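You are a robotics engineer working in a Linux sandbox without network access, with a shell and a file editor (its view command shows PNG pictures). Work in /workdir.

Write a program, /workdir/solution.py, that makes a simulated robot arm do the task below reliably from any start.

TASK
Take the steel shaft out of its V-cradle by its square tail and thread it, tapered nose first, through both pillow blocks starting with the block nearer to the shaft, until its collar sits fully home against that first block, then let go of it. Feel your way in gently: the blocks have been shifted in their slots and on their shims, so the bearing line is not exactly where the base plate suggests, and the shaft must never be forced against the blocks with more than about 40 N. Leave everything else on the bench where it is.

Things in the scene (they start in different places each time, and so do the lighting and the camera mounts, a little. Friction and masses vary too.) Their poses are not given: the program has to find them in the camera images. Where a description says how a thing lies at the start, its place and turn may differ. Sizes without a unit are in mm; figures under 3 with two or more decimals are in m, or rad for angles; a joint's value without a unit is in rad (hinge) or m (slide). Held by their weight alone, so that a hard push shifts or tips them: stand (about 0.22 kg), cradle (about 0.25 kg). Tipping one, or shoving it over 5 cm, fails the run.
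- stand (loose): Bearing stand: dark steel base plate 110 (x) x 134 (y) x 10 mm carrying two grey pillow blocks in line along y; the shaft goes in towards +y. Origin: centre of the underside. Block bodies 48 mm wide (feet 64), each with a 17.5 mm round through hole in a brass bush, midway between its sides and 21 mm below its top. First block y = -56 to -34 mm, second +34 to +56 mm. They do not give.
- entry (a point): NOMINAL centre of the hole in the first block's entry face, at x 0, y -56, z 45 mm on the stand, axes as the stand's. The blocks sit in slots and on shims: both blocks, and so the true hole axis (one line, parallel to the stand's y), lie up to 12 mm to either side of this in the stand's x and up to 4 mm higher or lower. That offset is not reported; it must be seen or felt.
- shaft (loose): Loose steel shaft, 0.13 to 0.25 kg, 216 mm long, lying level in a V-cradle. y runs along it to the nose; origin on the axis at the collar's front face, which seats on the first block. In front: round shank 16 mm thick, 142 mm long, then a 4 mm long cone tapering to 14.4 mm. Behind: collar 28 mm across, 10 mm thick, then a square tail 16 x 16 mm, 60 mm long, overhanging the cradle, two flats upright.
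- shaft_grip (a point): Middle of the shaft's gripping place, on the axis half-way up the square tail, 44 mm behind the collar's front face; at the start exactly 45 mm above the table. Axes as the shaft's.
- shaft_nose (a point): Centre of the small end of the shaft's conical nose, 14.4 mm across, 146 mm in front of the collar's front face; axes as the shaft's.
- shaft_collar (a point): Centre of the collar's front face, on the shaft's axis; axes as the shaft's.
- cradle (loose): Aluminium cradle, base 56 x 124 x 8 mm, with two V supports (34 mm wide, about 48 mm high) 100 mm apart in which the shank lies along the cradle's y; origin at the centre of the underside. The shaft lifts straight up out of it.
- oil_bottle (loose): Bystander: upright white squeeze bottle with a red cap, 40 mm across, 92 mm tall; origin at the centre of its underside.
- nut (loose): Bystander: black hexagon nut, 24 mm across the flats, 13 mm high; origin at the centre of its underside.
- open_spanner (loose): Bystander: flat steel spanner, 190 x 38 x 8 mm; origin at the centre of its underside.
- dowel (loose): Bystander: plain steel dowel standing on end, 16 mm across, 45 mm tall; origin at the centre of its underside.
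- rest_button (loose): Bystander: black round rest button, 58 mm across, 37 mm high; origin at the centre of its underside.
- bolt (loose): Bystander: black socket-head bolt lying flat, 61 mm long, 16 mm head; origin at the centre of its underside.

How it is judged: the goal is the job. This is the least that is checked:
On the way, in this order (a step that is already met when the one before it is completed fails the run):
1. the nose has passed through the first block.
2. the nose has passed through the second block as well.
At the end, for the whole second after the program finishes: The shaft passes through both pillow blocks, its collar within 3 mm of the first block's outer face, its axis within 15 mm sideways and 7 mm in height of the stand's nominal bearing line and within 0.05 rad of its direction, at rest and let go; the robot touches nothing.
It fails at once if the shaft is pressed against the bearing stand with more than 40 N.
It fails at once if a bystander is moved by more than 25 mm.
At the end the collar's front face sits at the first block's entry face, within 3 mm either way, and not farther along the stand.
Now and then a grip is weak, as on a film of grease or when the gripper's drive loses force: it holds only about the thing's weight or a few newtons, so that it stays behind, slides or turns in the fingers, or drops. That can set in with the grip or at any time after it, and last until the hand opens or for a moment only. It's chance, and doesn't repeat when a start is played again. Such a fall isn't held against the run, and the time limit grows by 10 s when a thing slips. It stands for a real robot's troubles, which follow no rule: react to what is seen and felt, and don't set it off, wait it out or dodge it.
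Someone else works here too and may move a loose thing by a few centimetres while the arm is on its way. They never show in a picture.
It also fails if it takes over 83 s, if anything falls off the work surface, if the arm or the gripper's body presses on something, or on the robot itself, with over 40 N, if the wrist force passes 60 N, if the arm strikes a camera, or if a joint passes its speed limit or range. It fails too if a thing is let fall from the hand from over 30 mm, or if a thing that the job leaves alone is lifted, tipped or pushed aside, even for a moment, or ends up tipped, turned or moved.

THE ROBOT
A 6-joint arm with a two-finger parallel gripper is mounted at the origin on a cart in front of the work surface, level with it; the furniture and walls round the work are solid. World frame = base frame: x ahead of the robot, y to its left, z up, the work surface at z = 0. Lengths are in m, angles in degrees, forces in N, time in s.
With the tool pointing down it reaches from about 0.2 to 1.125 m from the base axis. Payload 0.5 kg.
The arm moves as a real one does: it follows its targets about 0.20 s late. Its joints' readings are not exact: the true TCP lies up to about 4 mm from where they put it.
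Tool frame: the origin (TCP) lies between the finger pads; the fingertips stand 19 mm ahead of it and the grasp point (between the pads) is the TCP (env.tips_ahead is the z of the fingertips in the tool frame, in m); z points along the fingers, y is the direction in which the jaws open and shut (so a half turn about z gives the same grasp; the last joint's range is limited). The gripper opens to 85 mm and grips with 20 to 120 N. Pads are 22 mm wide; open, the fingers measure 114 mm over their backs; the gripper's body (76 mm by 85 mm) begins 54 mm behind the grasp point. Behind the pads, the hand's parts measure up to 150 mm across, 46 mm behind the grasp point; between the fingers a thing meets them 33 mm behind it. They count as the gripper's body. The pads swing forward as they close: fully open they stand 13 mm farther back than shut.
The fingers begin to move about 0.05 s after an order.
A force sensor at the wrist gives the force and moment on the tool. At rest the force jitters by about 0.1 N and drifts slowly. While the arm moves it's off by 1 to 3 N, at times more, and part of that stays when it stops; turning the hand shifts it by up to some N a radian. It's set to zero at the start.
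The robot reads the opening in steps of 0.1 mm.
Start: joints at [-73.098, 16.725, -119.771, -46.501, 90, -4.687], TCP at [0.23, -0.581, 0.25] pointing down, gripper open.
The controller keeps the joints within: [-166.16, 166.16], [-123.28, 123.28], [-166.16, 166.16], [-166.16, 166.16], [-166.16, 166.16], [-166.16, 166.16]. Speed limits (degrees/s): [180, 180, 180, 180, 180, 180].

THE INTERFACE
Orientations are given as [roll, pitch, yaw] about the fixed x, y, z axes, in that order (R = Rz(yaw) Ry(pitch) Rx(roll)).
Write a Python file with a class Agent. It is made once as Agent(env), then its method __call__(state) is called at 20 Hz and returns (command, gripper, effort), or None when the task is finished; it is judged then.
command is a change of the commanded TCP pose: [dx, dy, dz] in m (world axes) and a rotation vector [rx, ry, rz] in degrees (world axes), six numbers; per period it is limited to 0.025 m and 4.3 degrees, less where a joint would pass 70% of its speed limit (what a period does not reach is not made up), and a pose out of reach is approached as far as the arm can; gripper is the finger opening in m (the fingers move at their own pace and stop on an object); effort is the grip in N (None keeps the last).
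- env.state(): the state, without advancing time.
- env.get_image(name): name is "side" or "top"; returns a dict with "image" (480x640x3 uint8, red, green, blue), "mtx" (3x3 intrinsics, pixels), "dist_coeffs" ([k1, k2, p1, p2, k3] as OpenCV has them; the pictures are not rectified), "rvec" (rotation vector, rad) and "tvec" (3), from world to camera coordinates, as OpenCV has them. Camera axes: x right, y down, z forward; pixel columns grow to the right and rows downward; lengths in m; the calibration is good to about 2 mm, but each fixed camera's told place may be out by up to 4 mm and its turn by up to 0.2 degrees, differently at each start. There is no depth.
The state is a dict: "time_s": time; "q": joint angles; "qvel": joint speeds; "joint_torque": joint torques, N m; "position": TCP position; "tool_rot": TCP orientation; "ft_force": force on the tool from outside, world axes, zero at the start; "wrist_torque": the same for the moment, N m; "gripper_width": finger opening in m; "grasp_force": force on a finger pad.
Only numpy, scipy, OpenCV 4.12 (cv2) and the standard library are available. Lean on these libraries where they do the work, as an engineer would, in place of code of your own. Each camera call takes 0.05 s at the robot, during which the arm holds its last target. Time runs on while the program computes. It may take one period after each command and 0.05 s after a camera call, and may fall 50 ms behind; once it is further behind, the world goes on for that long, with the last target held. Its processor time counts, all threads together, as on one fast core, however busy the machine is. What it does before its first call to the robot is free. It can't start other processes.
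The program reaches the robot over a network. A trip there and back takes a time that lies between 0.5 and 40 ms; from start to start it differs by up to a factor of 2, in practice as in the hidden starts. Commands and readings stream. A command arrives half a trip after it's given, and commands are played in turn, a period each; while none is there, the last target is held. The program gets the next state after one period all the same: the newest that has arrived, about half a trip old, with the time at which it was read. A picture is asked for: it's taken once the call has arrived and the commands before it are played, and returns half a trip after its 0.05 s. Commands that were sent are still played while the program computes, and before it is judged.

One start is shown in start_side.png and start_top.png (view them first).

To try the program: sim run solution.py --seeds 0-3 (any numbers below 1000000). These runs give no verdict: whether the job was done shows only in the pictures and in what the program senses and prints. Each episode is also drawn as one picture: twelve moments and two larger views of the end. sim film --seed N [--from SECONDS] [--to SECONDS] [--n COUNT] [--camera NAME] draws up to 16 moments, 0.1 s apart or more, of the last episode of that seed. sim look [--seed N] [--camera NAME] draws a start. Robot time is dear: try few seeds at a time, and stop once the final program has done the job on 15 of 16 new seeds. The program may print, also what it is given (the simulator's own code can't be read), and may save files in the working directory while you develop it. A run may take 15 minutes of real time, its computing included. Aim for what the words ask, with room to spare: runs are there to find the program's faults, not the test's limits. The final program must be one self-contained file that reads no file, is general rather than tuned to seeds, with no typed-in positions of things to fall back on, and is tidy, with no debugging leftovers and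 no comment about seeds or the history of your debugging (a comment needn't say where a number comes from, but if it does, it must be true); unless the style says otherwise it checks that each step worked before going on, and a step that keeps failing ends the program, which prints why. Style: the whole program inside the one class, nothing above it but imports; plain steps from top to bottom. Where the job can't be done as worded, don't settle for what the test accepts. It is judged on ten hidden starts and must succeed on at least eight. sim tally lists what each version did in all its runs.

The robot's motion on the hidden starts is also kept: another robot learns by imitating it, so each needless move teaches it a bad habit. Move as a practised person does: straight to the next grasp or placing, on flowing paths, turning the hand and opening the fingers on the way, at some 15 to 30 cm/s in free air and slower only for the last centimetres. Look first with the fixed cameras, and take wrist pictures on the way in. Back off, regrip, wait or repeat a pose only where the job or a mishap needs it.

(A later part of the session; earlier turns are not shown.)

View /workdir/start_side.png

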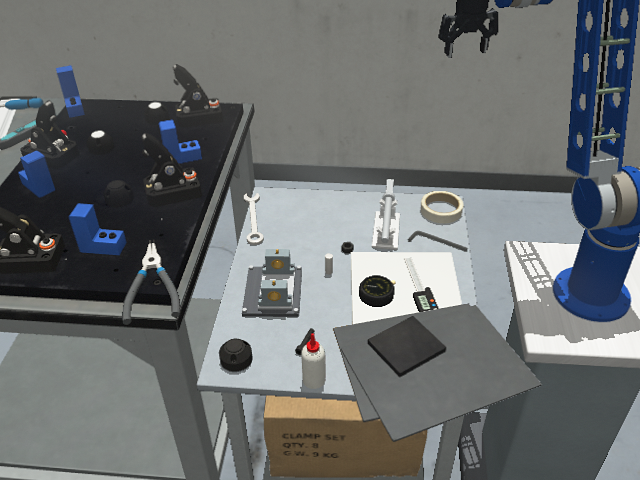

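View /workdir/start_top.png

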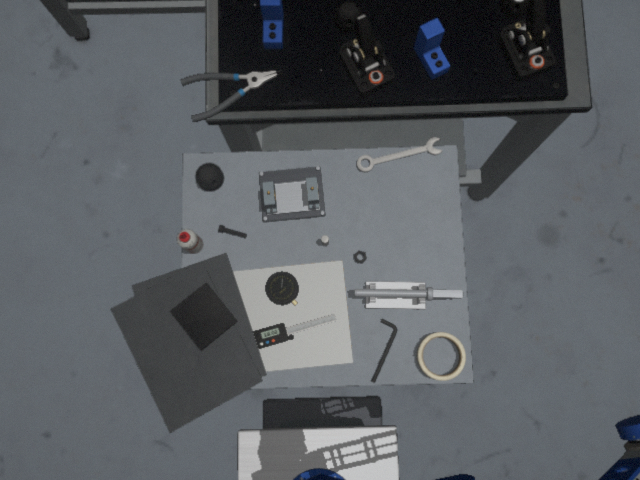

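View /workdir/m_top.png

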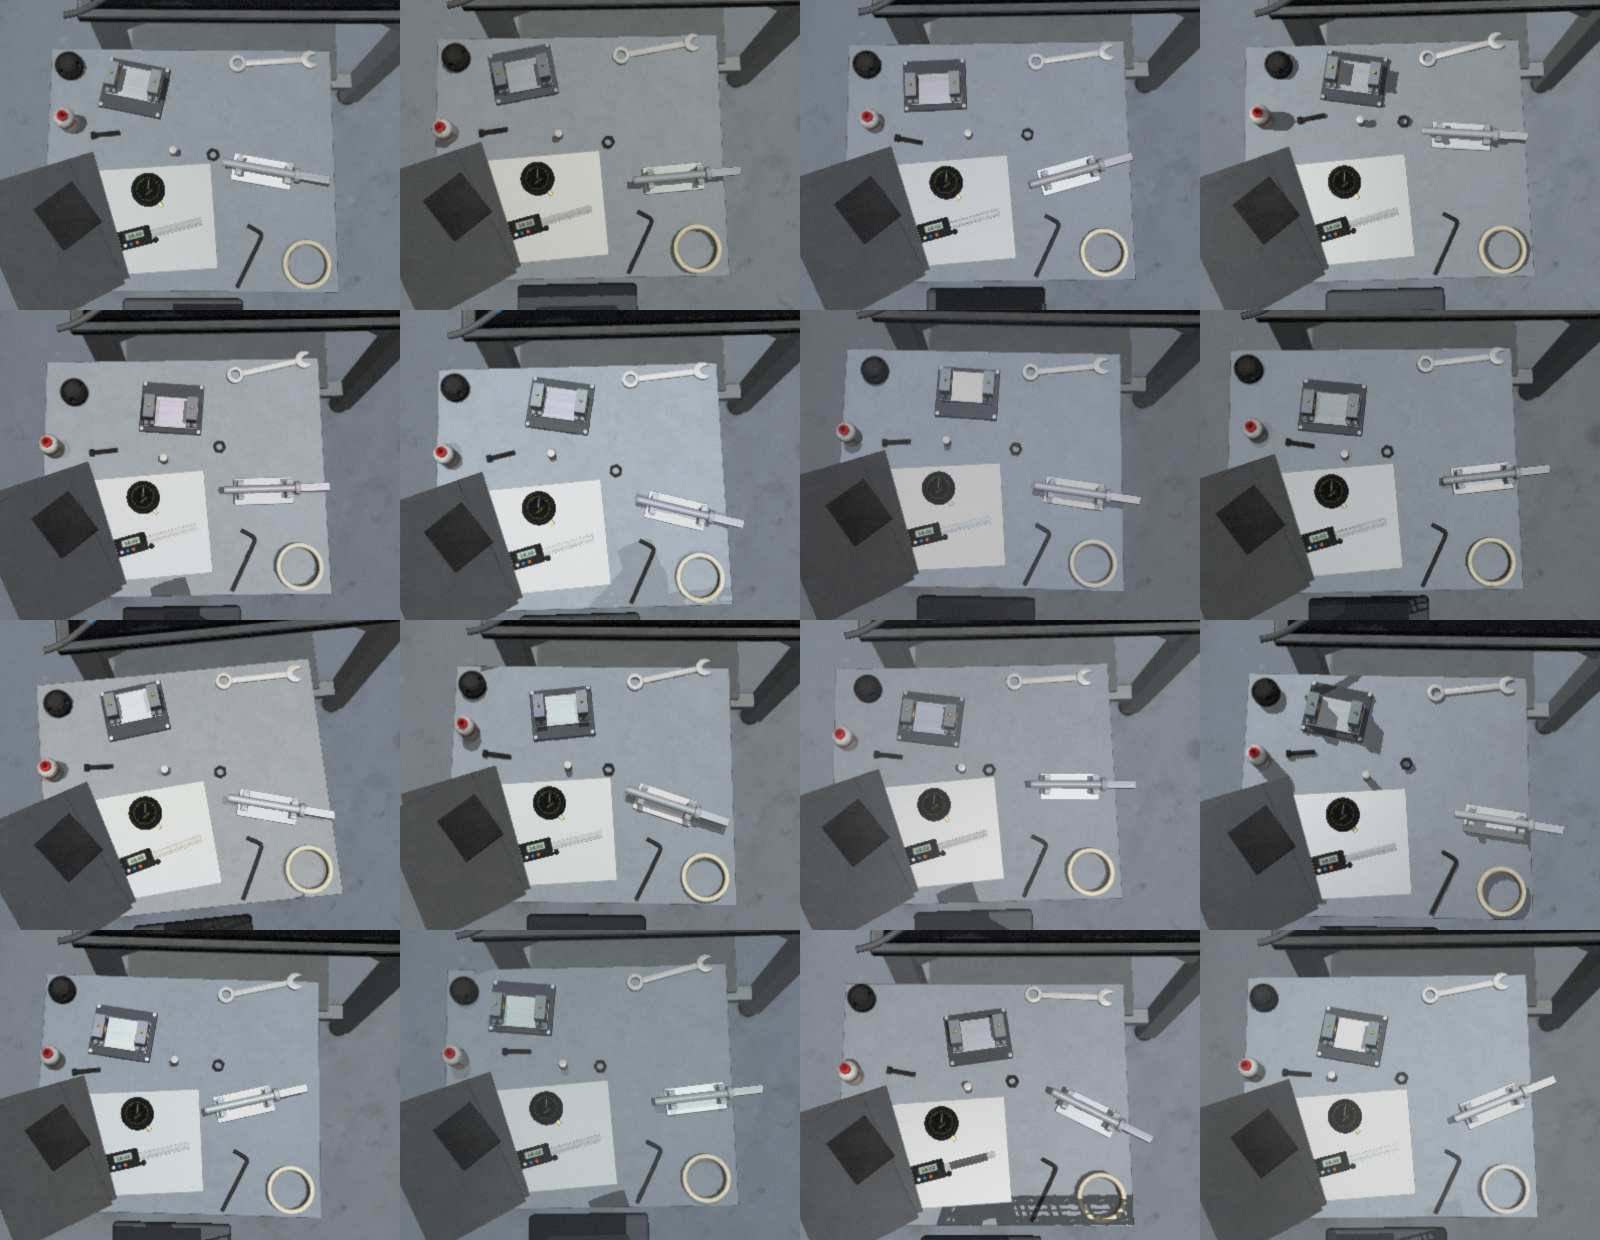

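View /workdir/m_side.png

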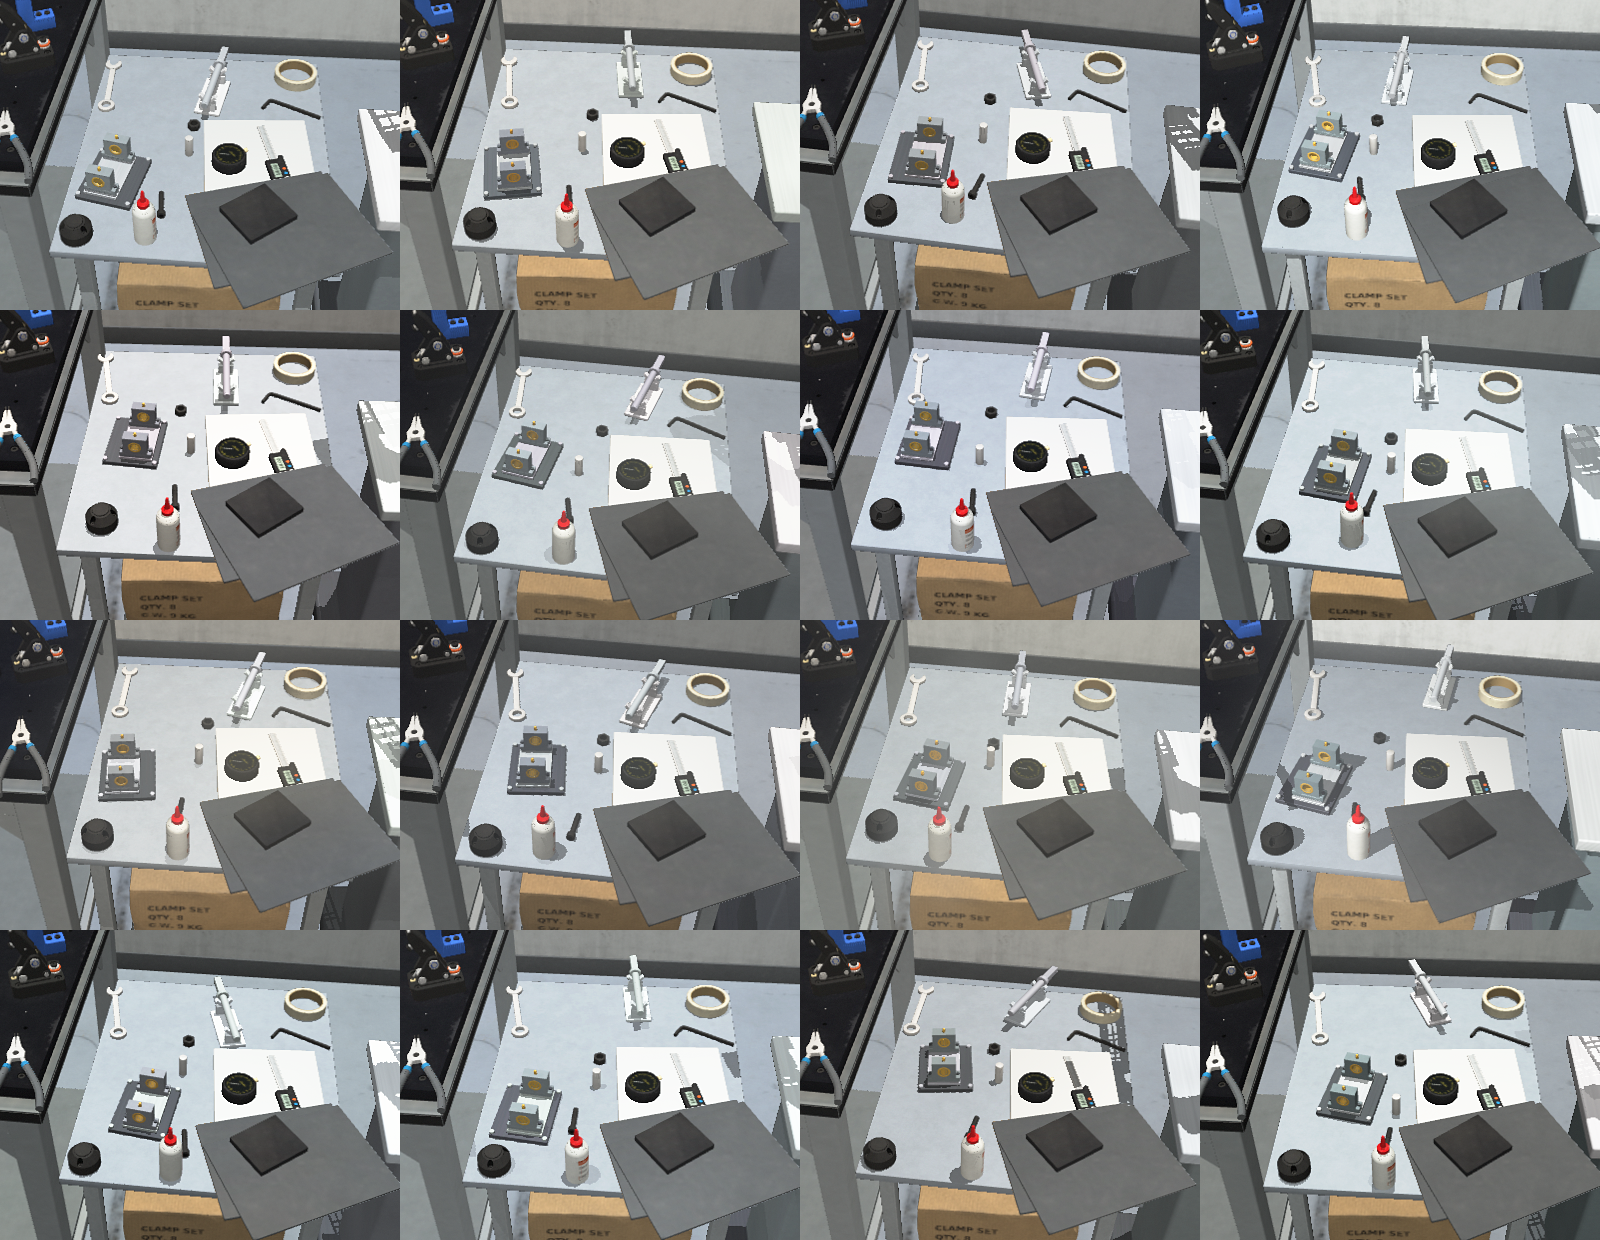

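```bash
cd /workdir; cat > util.py <<'E'
import pickle,cv2,numpy as np
def load(k): return pickle.load(open(f'data/g{k}.pkl','rb'))
def proj(c,P): return cv2.projectPoints(np.asarray(P,float).reshape(-1,3),c['rvec'],c['tvec'],c['mtx'],c['dist_coeffs'])[0].reshape(-1,2)
def center(c):
    R=cv2.Rodrigues(c['rvec'])[0]; return -R.T@c['tvec']
def back(c,uv,z):
    R=cv2.Rodrigues(c['rvec'])[0]; n=cv2.undistortPoints(np.array(uv,float).reshape(-1,1,2),c['mtx'],c['dist_coeffs']).reshape(-1,2)
    d=np.c_[n,np.ones(len(n))]@R; o=center(c); return o+d*((z-o[2])/d[:,2:3])
def crop(c,P,h=50,s=8,interp=cv2.INTER_CUBIC):
    u,v=np.round(proj(c,P)[0]).astype(int)
    return cv2.resize(c['image'][v-h:v+h,u-h:u+h,::-1],None,fx=s,fy=s,interpolation=interp)
E
python3 -c "
from util import *
rows=[]
for k,(u,v) in ((0,(264,197)),(3,(283,188)),(11,(266,203))):
    d=load(k); P=back(d['top'],[u,v],0.03); print(P,center(d['top']),center(d['side']))
    rows.append(np.vstack([crop(d['top'],P,45,7,0),crop(d['side'],P,45,7,0)]))
cv2.imwrite('z.png',np.hstack(rows))
rows=[]
for k,(u,v) in ((0,(405,282)),(3,(403,245)),(11,(437,310))):
    d=load(k); P=back(d['top'],[u,v],0.045); print(P)
    rows.append(np.vstack([crop(d['top'],P,63,5,0),crop(d['side'],P,45,7,0)]))
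cv2.imwrite('z2.png',np.hstack(rows))
d=load(0)
for c in ('top','side'): print(np.std(d[c]['image'].astype(float)-d[c+'2']['image']))
"
```

View /workdir/z.png

View /workdir/z2.png

```text
[[0.64649841 0.09690123 0.03      ]] [ 0.31236267 -0.02550538  1.34990085] [0.43343143 0.95999674 0.90911034]
[[0.65400814 0.04293597 0.03      ]] [ 0.29913109 -0.04351905  1.37363956] [0.45548371 0.9589115  0.92680589]
[[0.63495053 0.08314287 0.03      ]] [ 0.29219185 -0.03934428  1.34411709] [0.43798604 0.95749695 0.91197742]
[[ 0.46756769 -0.19240558  0.045     ]]
[[ 0.52071668 -0.20441805  0.045     ]]
[[ 0.41685061 -0.2663096   0.045     ]]
3.031780392340151
3.2272847935618367
```

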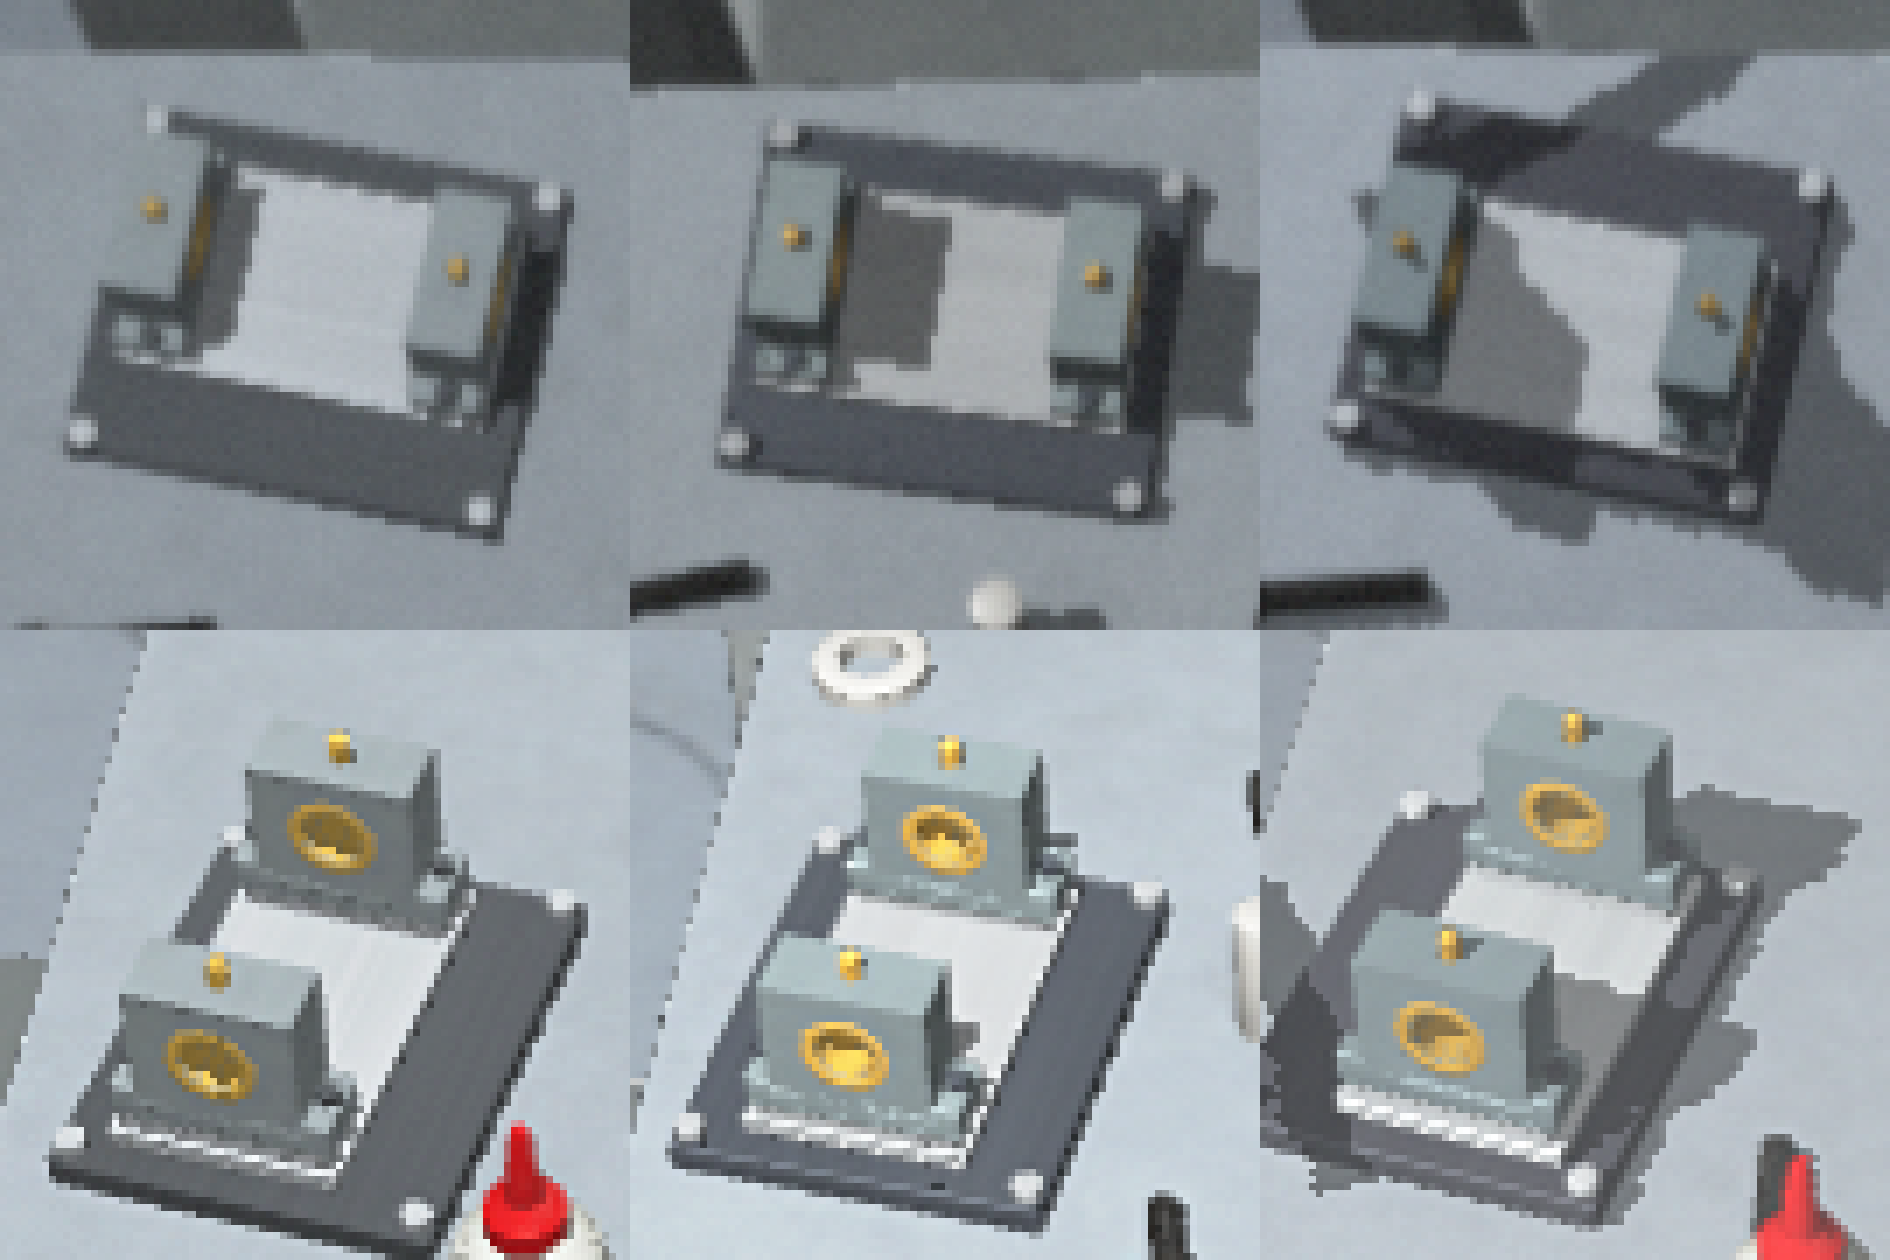

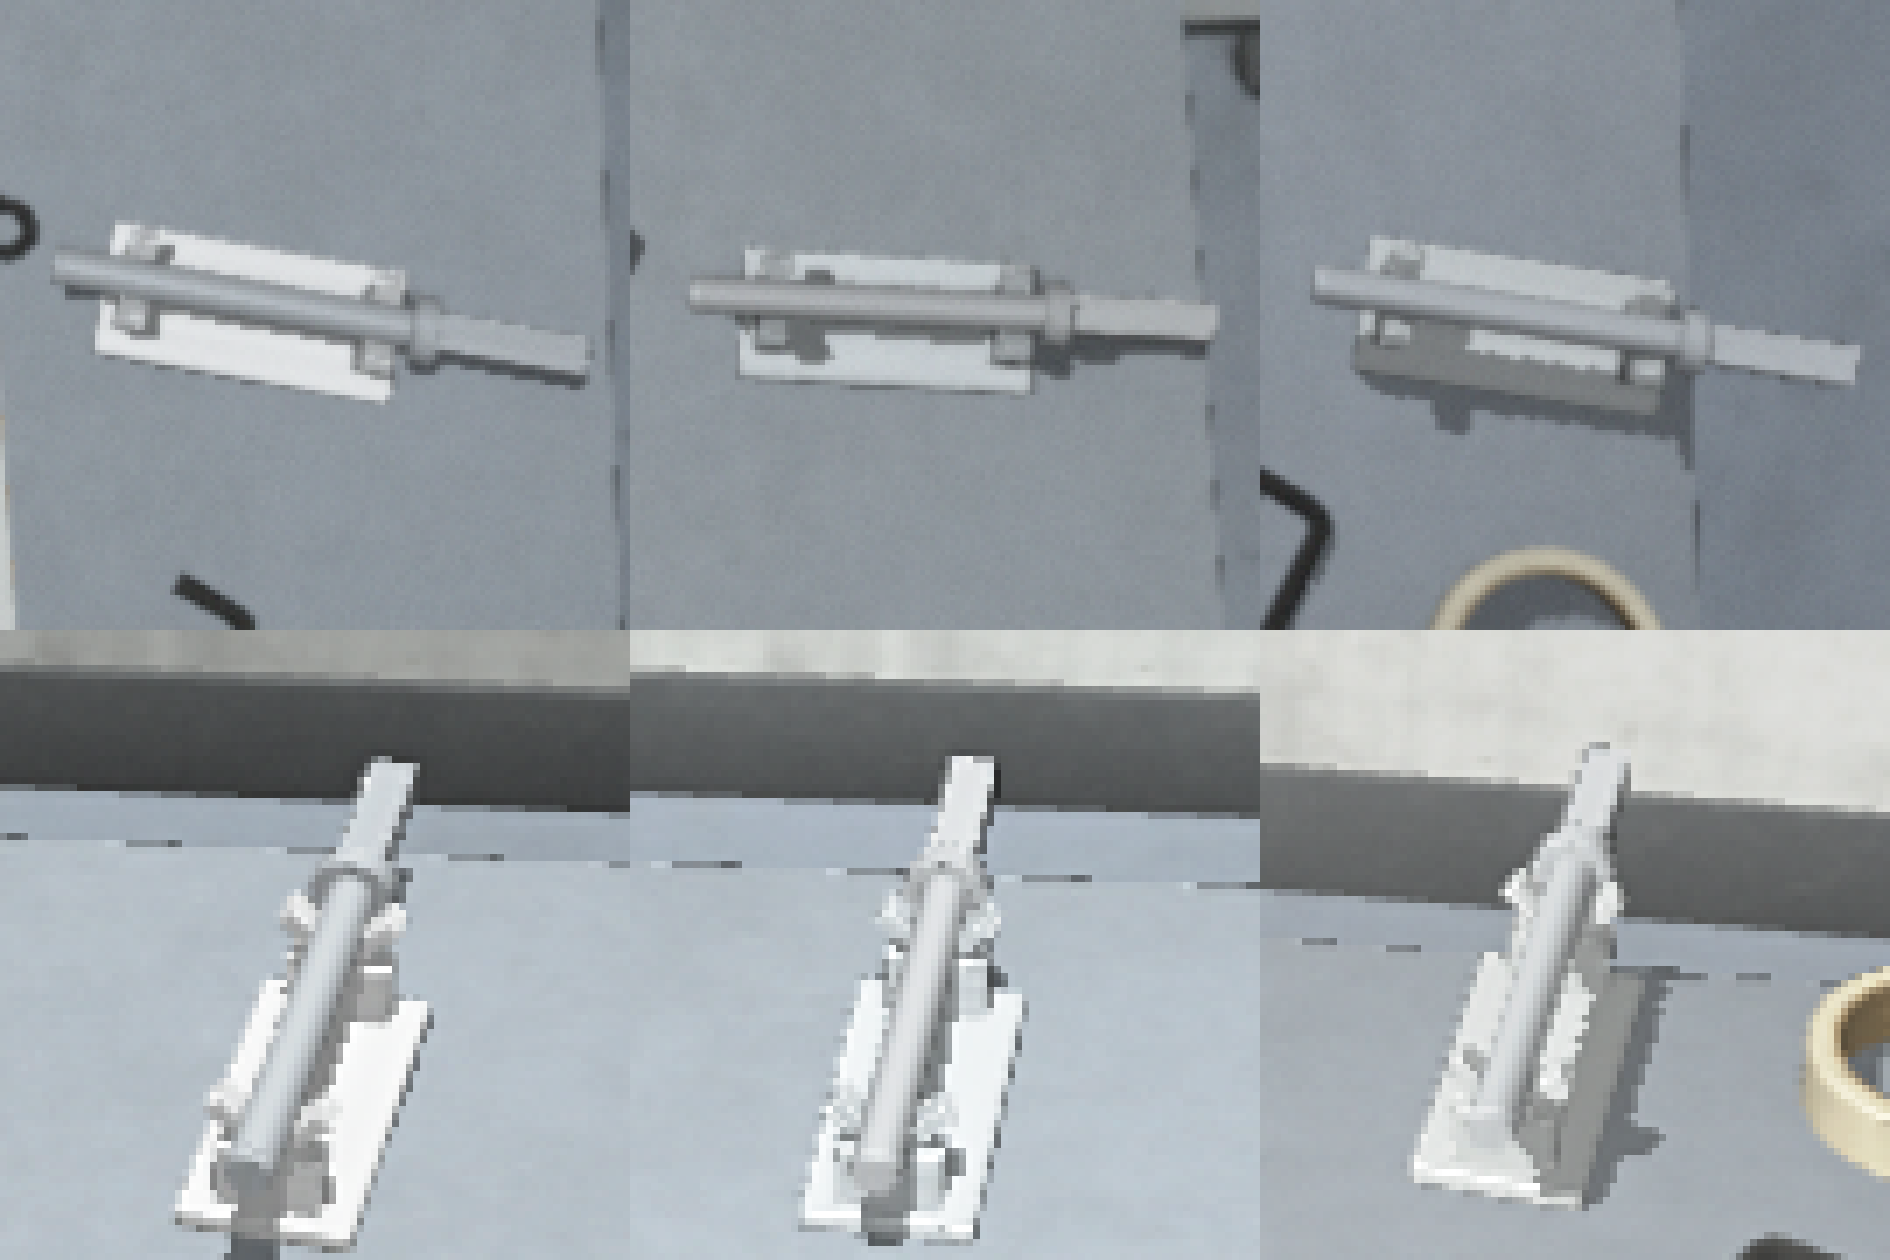

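```bash
cd /workdir; cat > t1.py <<'E'
from util import *
import time
def brass(c):
    im=c['image'].astype(np.float32)
    return (np.minimum(im[...,0],im[...,1]*1.25)-im[...,2])/(im[...,0]+20)
rows=[]
for k in range(16):
    d=load(k); c=d['side']; hsv=cv2.cvtColor(c['image'],cv2.COLOR_RGB2HSV)
    m=cv2.inRange(hsv,(14,90,50),(32,255,255))
    n,l,st,ce=cv2.connectedComponentsWithStats(m)
    B=[(back(c,ce[i],0.045)[0],st[i,4]) for i in range(1,n) if 40<st[i,4]<200]
    ps=[(a,b) for a in B for b in B if a[0][1]<b[0][1] and abs(np.linalg.norm(a[0]-b[0])-0.09)<0.006]
    print(k,len(B),[(np.round(a[0],3),a[1],b[1],round(np.linalg.norm(a[0]-b[0]),4),round(np.degrees(np.arctan2(*(b[0]-a[0])[[0,1]])),1)) for a,b in ps])
    P=(ps[0][0][0]+ps[0][1][0])/2-[0,0.011,0.015]
    rows.append((crop(d['top'],P,42,5,0),crop(d['side'],P,42,5,0)))
for j in (0,1): cv2.imwrite(f'z{j}.png',np.vstack([np.hstack([r[j] for r in rows[i*4:i*4+4]]) for i in range(4)]))
d=load(1); print(d['top']['image'][144:153,200:330:4,1]); print(d['side']['image'][372:392,215:300:3,1])
E
python3 t1.py
```

View /workdir/z0.png

View /workdir/z1.png

```text
0 2 [(array([0.647, 0.069, 0.045]), np.int32(86), np.int32(87), np.float64(0.0892), np.float64(11.5))]
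1 2 [(array([0.655, 0.059, 0.045]), np.int32(98), np.int32(99), np.float64(0.0898), np.float64(-10.1))]
2 2 [(array([0.633, 0.052, 0.045]), np.int32(94), np.int32(92), np.float64(0.0907), np.float64(-1.7))]
3 2 [(array([0.657, 0.014, 0.045]), np.int32(89), np.int32(93), np.float64(0.0895), np.float64(9.3))]
4 2 [(array([ 0.611, -0.029,  0.045]), np.int32(94), np.int32(95), np.float64(0.0895), np.float64(5.0))]
5 2 [(array([ 0.644, -0.012,  0.045]), np.int32(70), np.int32(78), np.float64(0.0893), np.float64(9.2))]
6 2 [(array([ 0.649, -0.023,  0.045]), np.int32(81), np.int32(87), np.float64(0.0901), np.float64(3.0))]
7 2 [(array([0.6  , 0.027, 0.045]), np.int32(93), np.int32(101), np.float64(0.0903), np.float64(6.2))]
8 2 [(array([0.666, 0.027, 0.045]), np.int32(78), np.int32(83), np.float64(0.0909), np.float64(-6.5))]
9 2 [(array([0.638, 0.016, 0.045]), np.int32(79), np.int32(77), np.float64(0.09), np.float64(-6.2))]
10 2 [(array([0.612, 0.046, 0.045]), np.int32(74), np.int32(80), np.float64(0.0893), np.float64(8.1))]
11 3 [(array([0.644, 0.048, 0.045]), np.int32(74), np.int32(85), np.float64(0.0906), np.float64(10.6))]
12 2 [(array([0.598, 0.074, 0.045]), np.int32(94), np.int32(98), np.float64(0.0901), np.float64(7.2))]
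13 2 [(array([0.631, 0.079, 0.045]), np.int32(91), np.int32(95), np.float64(0.0905), np.float64(5.3))]
14 2 [(array([ 0.627, -0.04 ,  0.045]), np.int32(93), np.int32(100), np.float64(0.0905), np.float64(-8.4))]
15 2 [(array([0.592, 0.024, 0.045]), np.int32(92), np.int32(95), np.float64(0.0895), np.float64(10.6))]
[[126 124 125 123  99  58  59  59  62  61  64  66  73 105 102 105 107 102
  102 103 101 101 101 102 101 100 102 103 104 102 104 105 103]
 [124 127 126 123 112  57  61  62  58  61  59  66  69 104 105 105 106 103
  104 105 103 102 101 106  98 103 101 102 103 103 103 103 106]
 [124 126 128 130 121  61  52  62  60  63  60  63  71 104 106 104 102 104
  100 103 102 102 108 104 101 104 105 105 102 104 109 103  97]
 [122 124 126 125 122  62  70  68  67  71  68  72  71 105 105 108  94  94
  102 108 103 110 119 121 117 119 124 123 119 122 120 120 110]
 [103 105 115 120 119  90 126 114 114 111 109 111 108 128 124 124 109 108
  118 123 123 128 144 140 140 142 146 142 142 142 142 145 141]
 [119 120 127 130 128 125 149 145 145 143 145 144 139 142 145 145 143 139
  140 142 138 140 145 146 143 146 146 147 143 147 144 145 146]
 [140 138 141 142 143 143 145 148 146 143 146 148 144 143 146 147 145 142
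  142 146 145 143 147 143 144 146 148 146 144 148 146 145 142]
 [142 141 142 144 145 146 145 148 146 145 146 145 146 144 147 146 147 141
  142 144 141 143 147 142 147 143 150 145 143 143 146 145 144]
 [140 140 145 143 144 145 144 147 147 141 146 147 143 142 146 146 145 143
  140 148 145 141 144 144 146 144 141 145 141 147 142 144 141]]
[[210 214 212 212 217 150 145 214 211 210 213 213 216 216 212 213 212 217
  215 214 215 216 217 215 213 214 215 212 217]
 [212 213 212 212 214 217 215 211 211 209 211 212 215 217 214 214 213 215
  216 216 217 216 215 213 211 214 214 215 213]
 [216 216 215 214 213 213 211 211 212 212 210 210 213 213 213 214 215 212
  215 209 213 215 214 213 213 213 217 215 214]
 [197 202 207 211 210 214 214 214 215 213 214 211 211 214 210 212 214 210
  214 210 215 214 213 213 214 215 218 216 215]
 [134 142 163 177 178 195 201 206 212 212 214 214 215 214 212 210 213 210
  213 210 214 214 215 214 215 217 218 218 217]
 [120 119 121 116 118 120 135 162 180 185 198 202 204 212 213 213 214 214
  214 210 216 215 212 213 214 214 218 219 213]
 [118 119 119 121 121 120 118 121 121 119 119 138 149 168 184 195 200 205
  208 210 214 217 218 216 217 216 218 217 216]
 [113 117 119 118 121 118 118 120 122 122 122 123 122 120 119 116 119 140
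  164 182 189 204 209 209 212 215 220 219 218]
 [114 113 114 116 115 114 115 119 119 121 121 121 121 121 122 121 120 120
  118 117 118 118 140 151 169 188 206 208 209]
 [132 129 130 101 113 111 112 114 115 119 118 115 117 120 121 121 120 120
  121 121 121 124 121 121 119 117 116 121 142]
 [154 153 153 110 121 117 118 115 115 115 104 112 112 114 117 118 118 119
  118 120 121 120 120 121 120 121 122 122 120]
 [150 151 150 156 126 128 127 123 121 109 124 140 137 136 101 107 114 115
  114 116 120 119 119 119 120 119 122 121 120]
 [150 151 151 153 124 125 126 126 127  99 186 186 188 183  94 104 126 125
  134 132 109 106 114 113 115 117 118 115 120]
 [149 150 150 152 124 124 124 126 126 100 188 184 185 179 160 146 153 155
  180 175 116 112 129 130 130 109 112 114 113]
 [150 148 150 151 125 124 123 129 128 101 156 185 181 177 158 142 145 151
  178 174 179 172 169 173 174 118 126 134 131]
 [149 149 152 151 124 126 120 128 127 104  34 186 181 176 159 141 140 148
  176 174 173 174 171 167 170 172 174 178 175]
 [151 149 150 151 120 124 122 125 124 103  46 185 180 177 161 141 145 144
  171 173 175 175 172 165 167 173 167 172 172]
 [150 150 150 150 124 128 124 126 125 104  72 183 181 176 162 143 149 141
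  168 173 174 173 170 165 170 172 165 169 176]
 [150 150 150 150 130 128 125 125 126 104  85 184 181 177 161 141 151 139
  168 175 172 173 171 169 171 169 170 173 175]
 [149 150 150 151 129 126 126 125 126 105  89 182 180 174 160 141 149 137
  166 175 171 173 175 170 169 164 175 171 173]]
```

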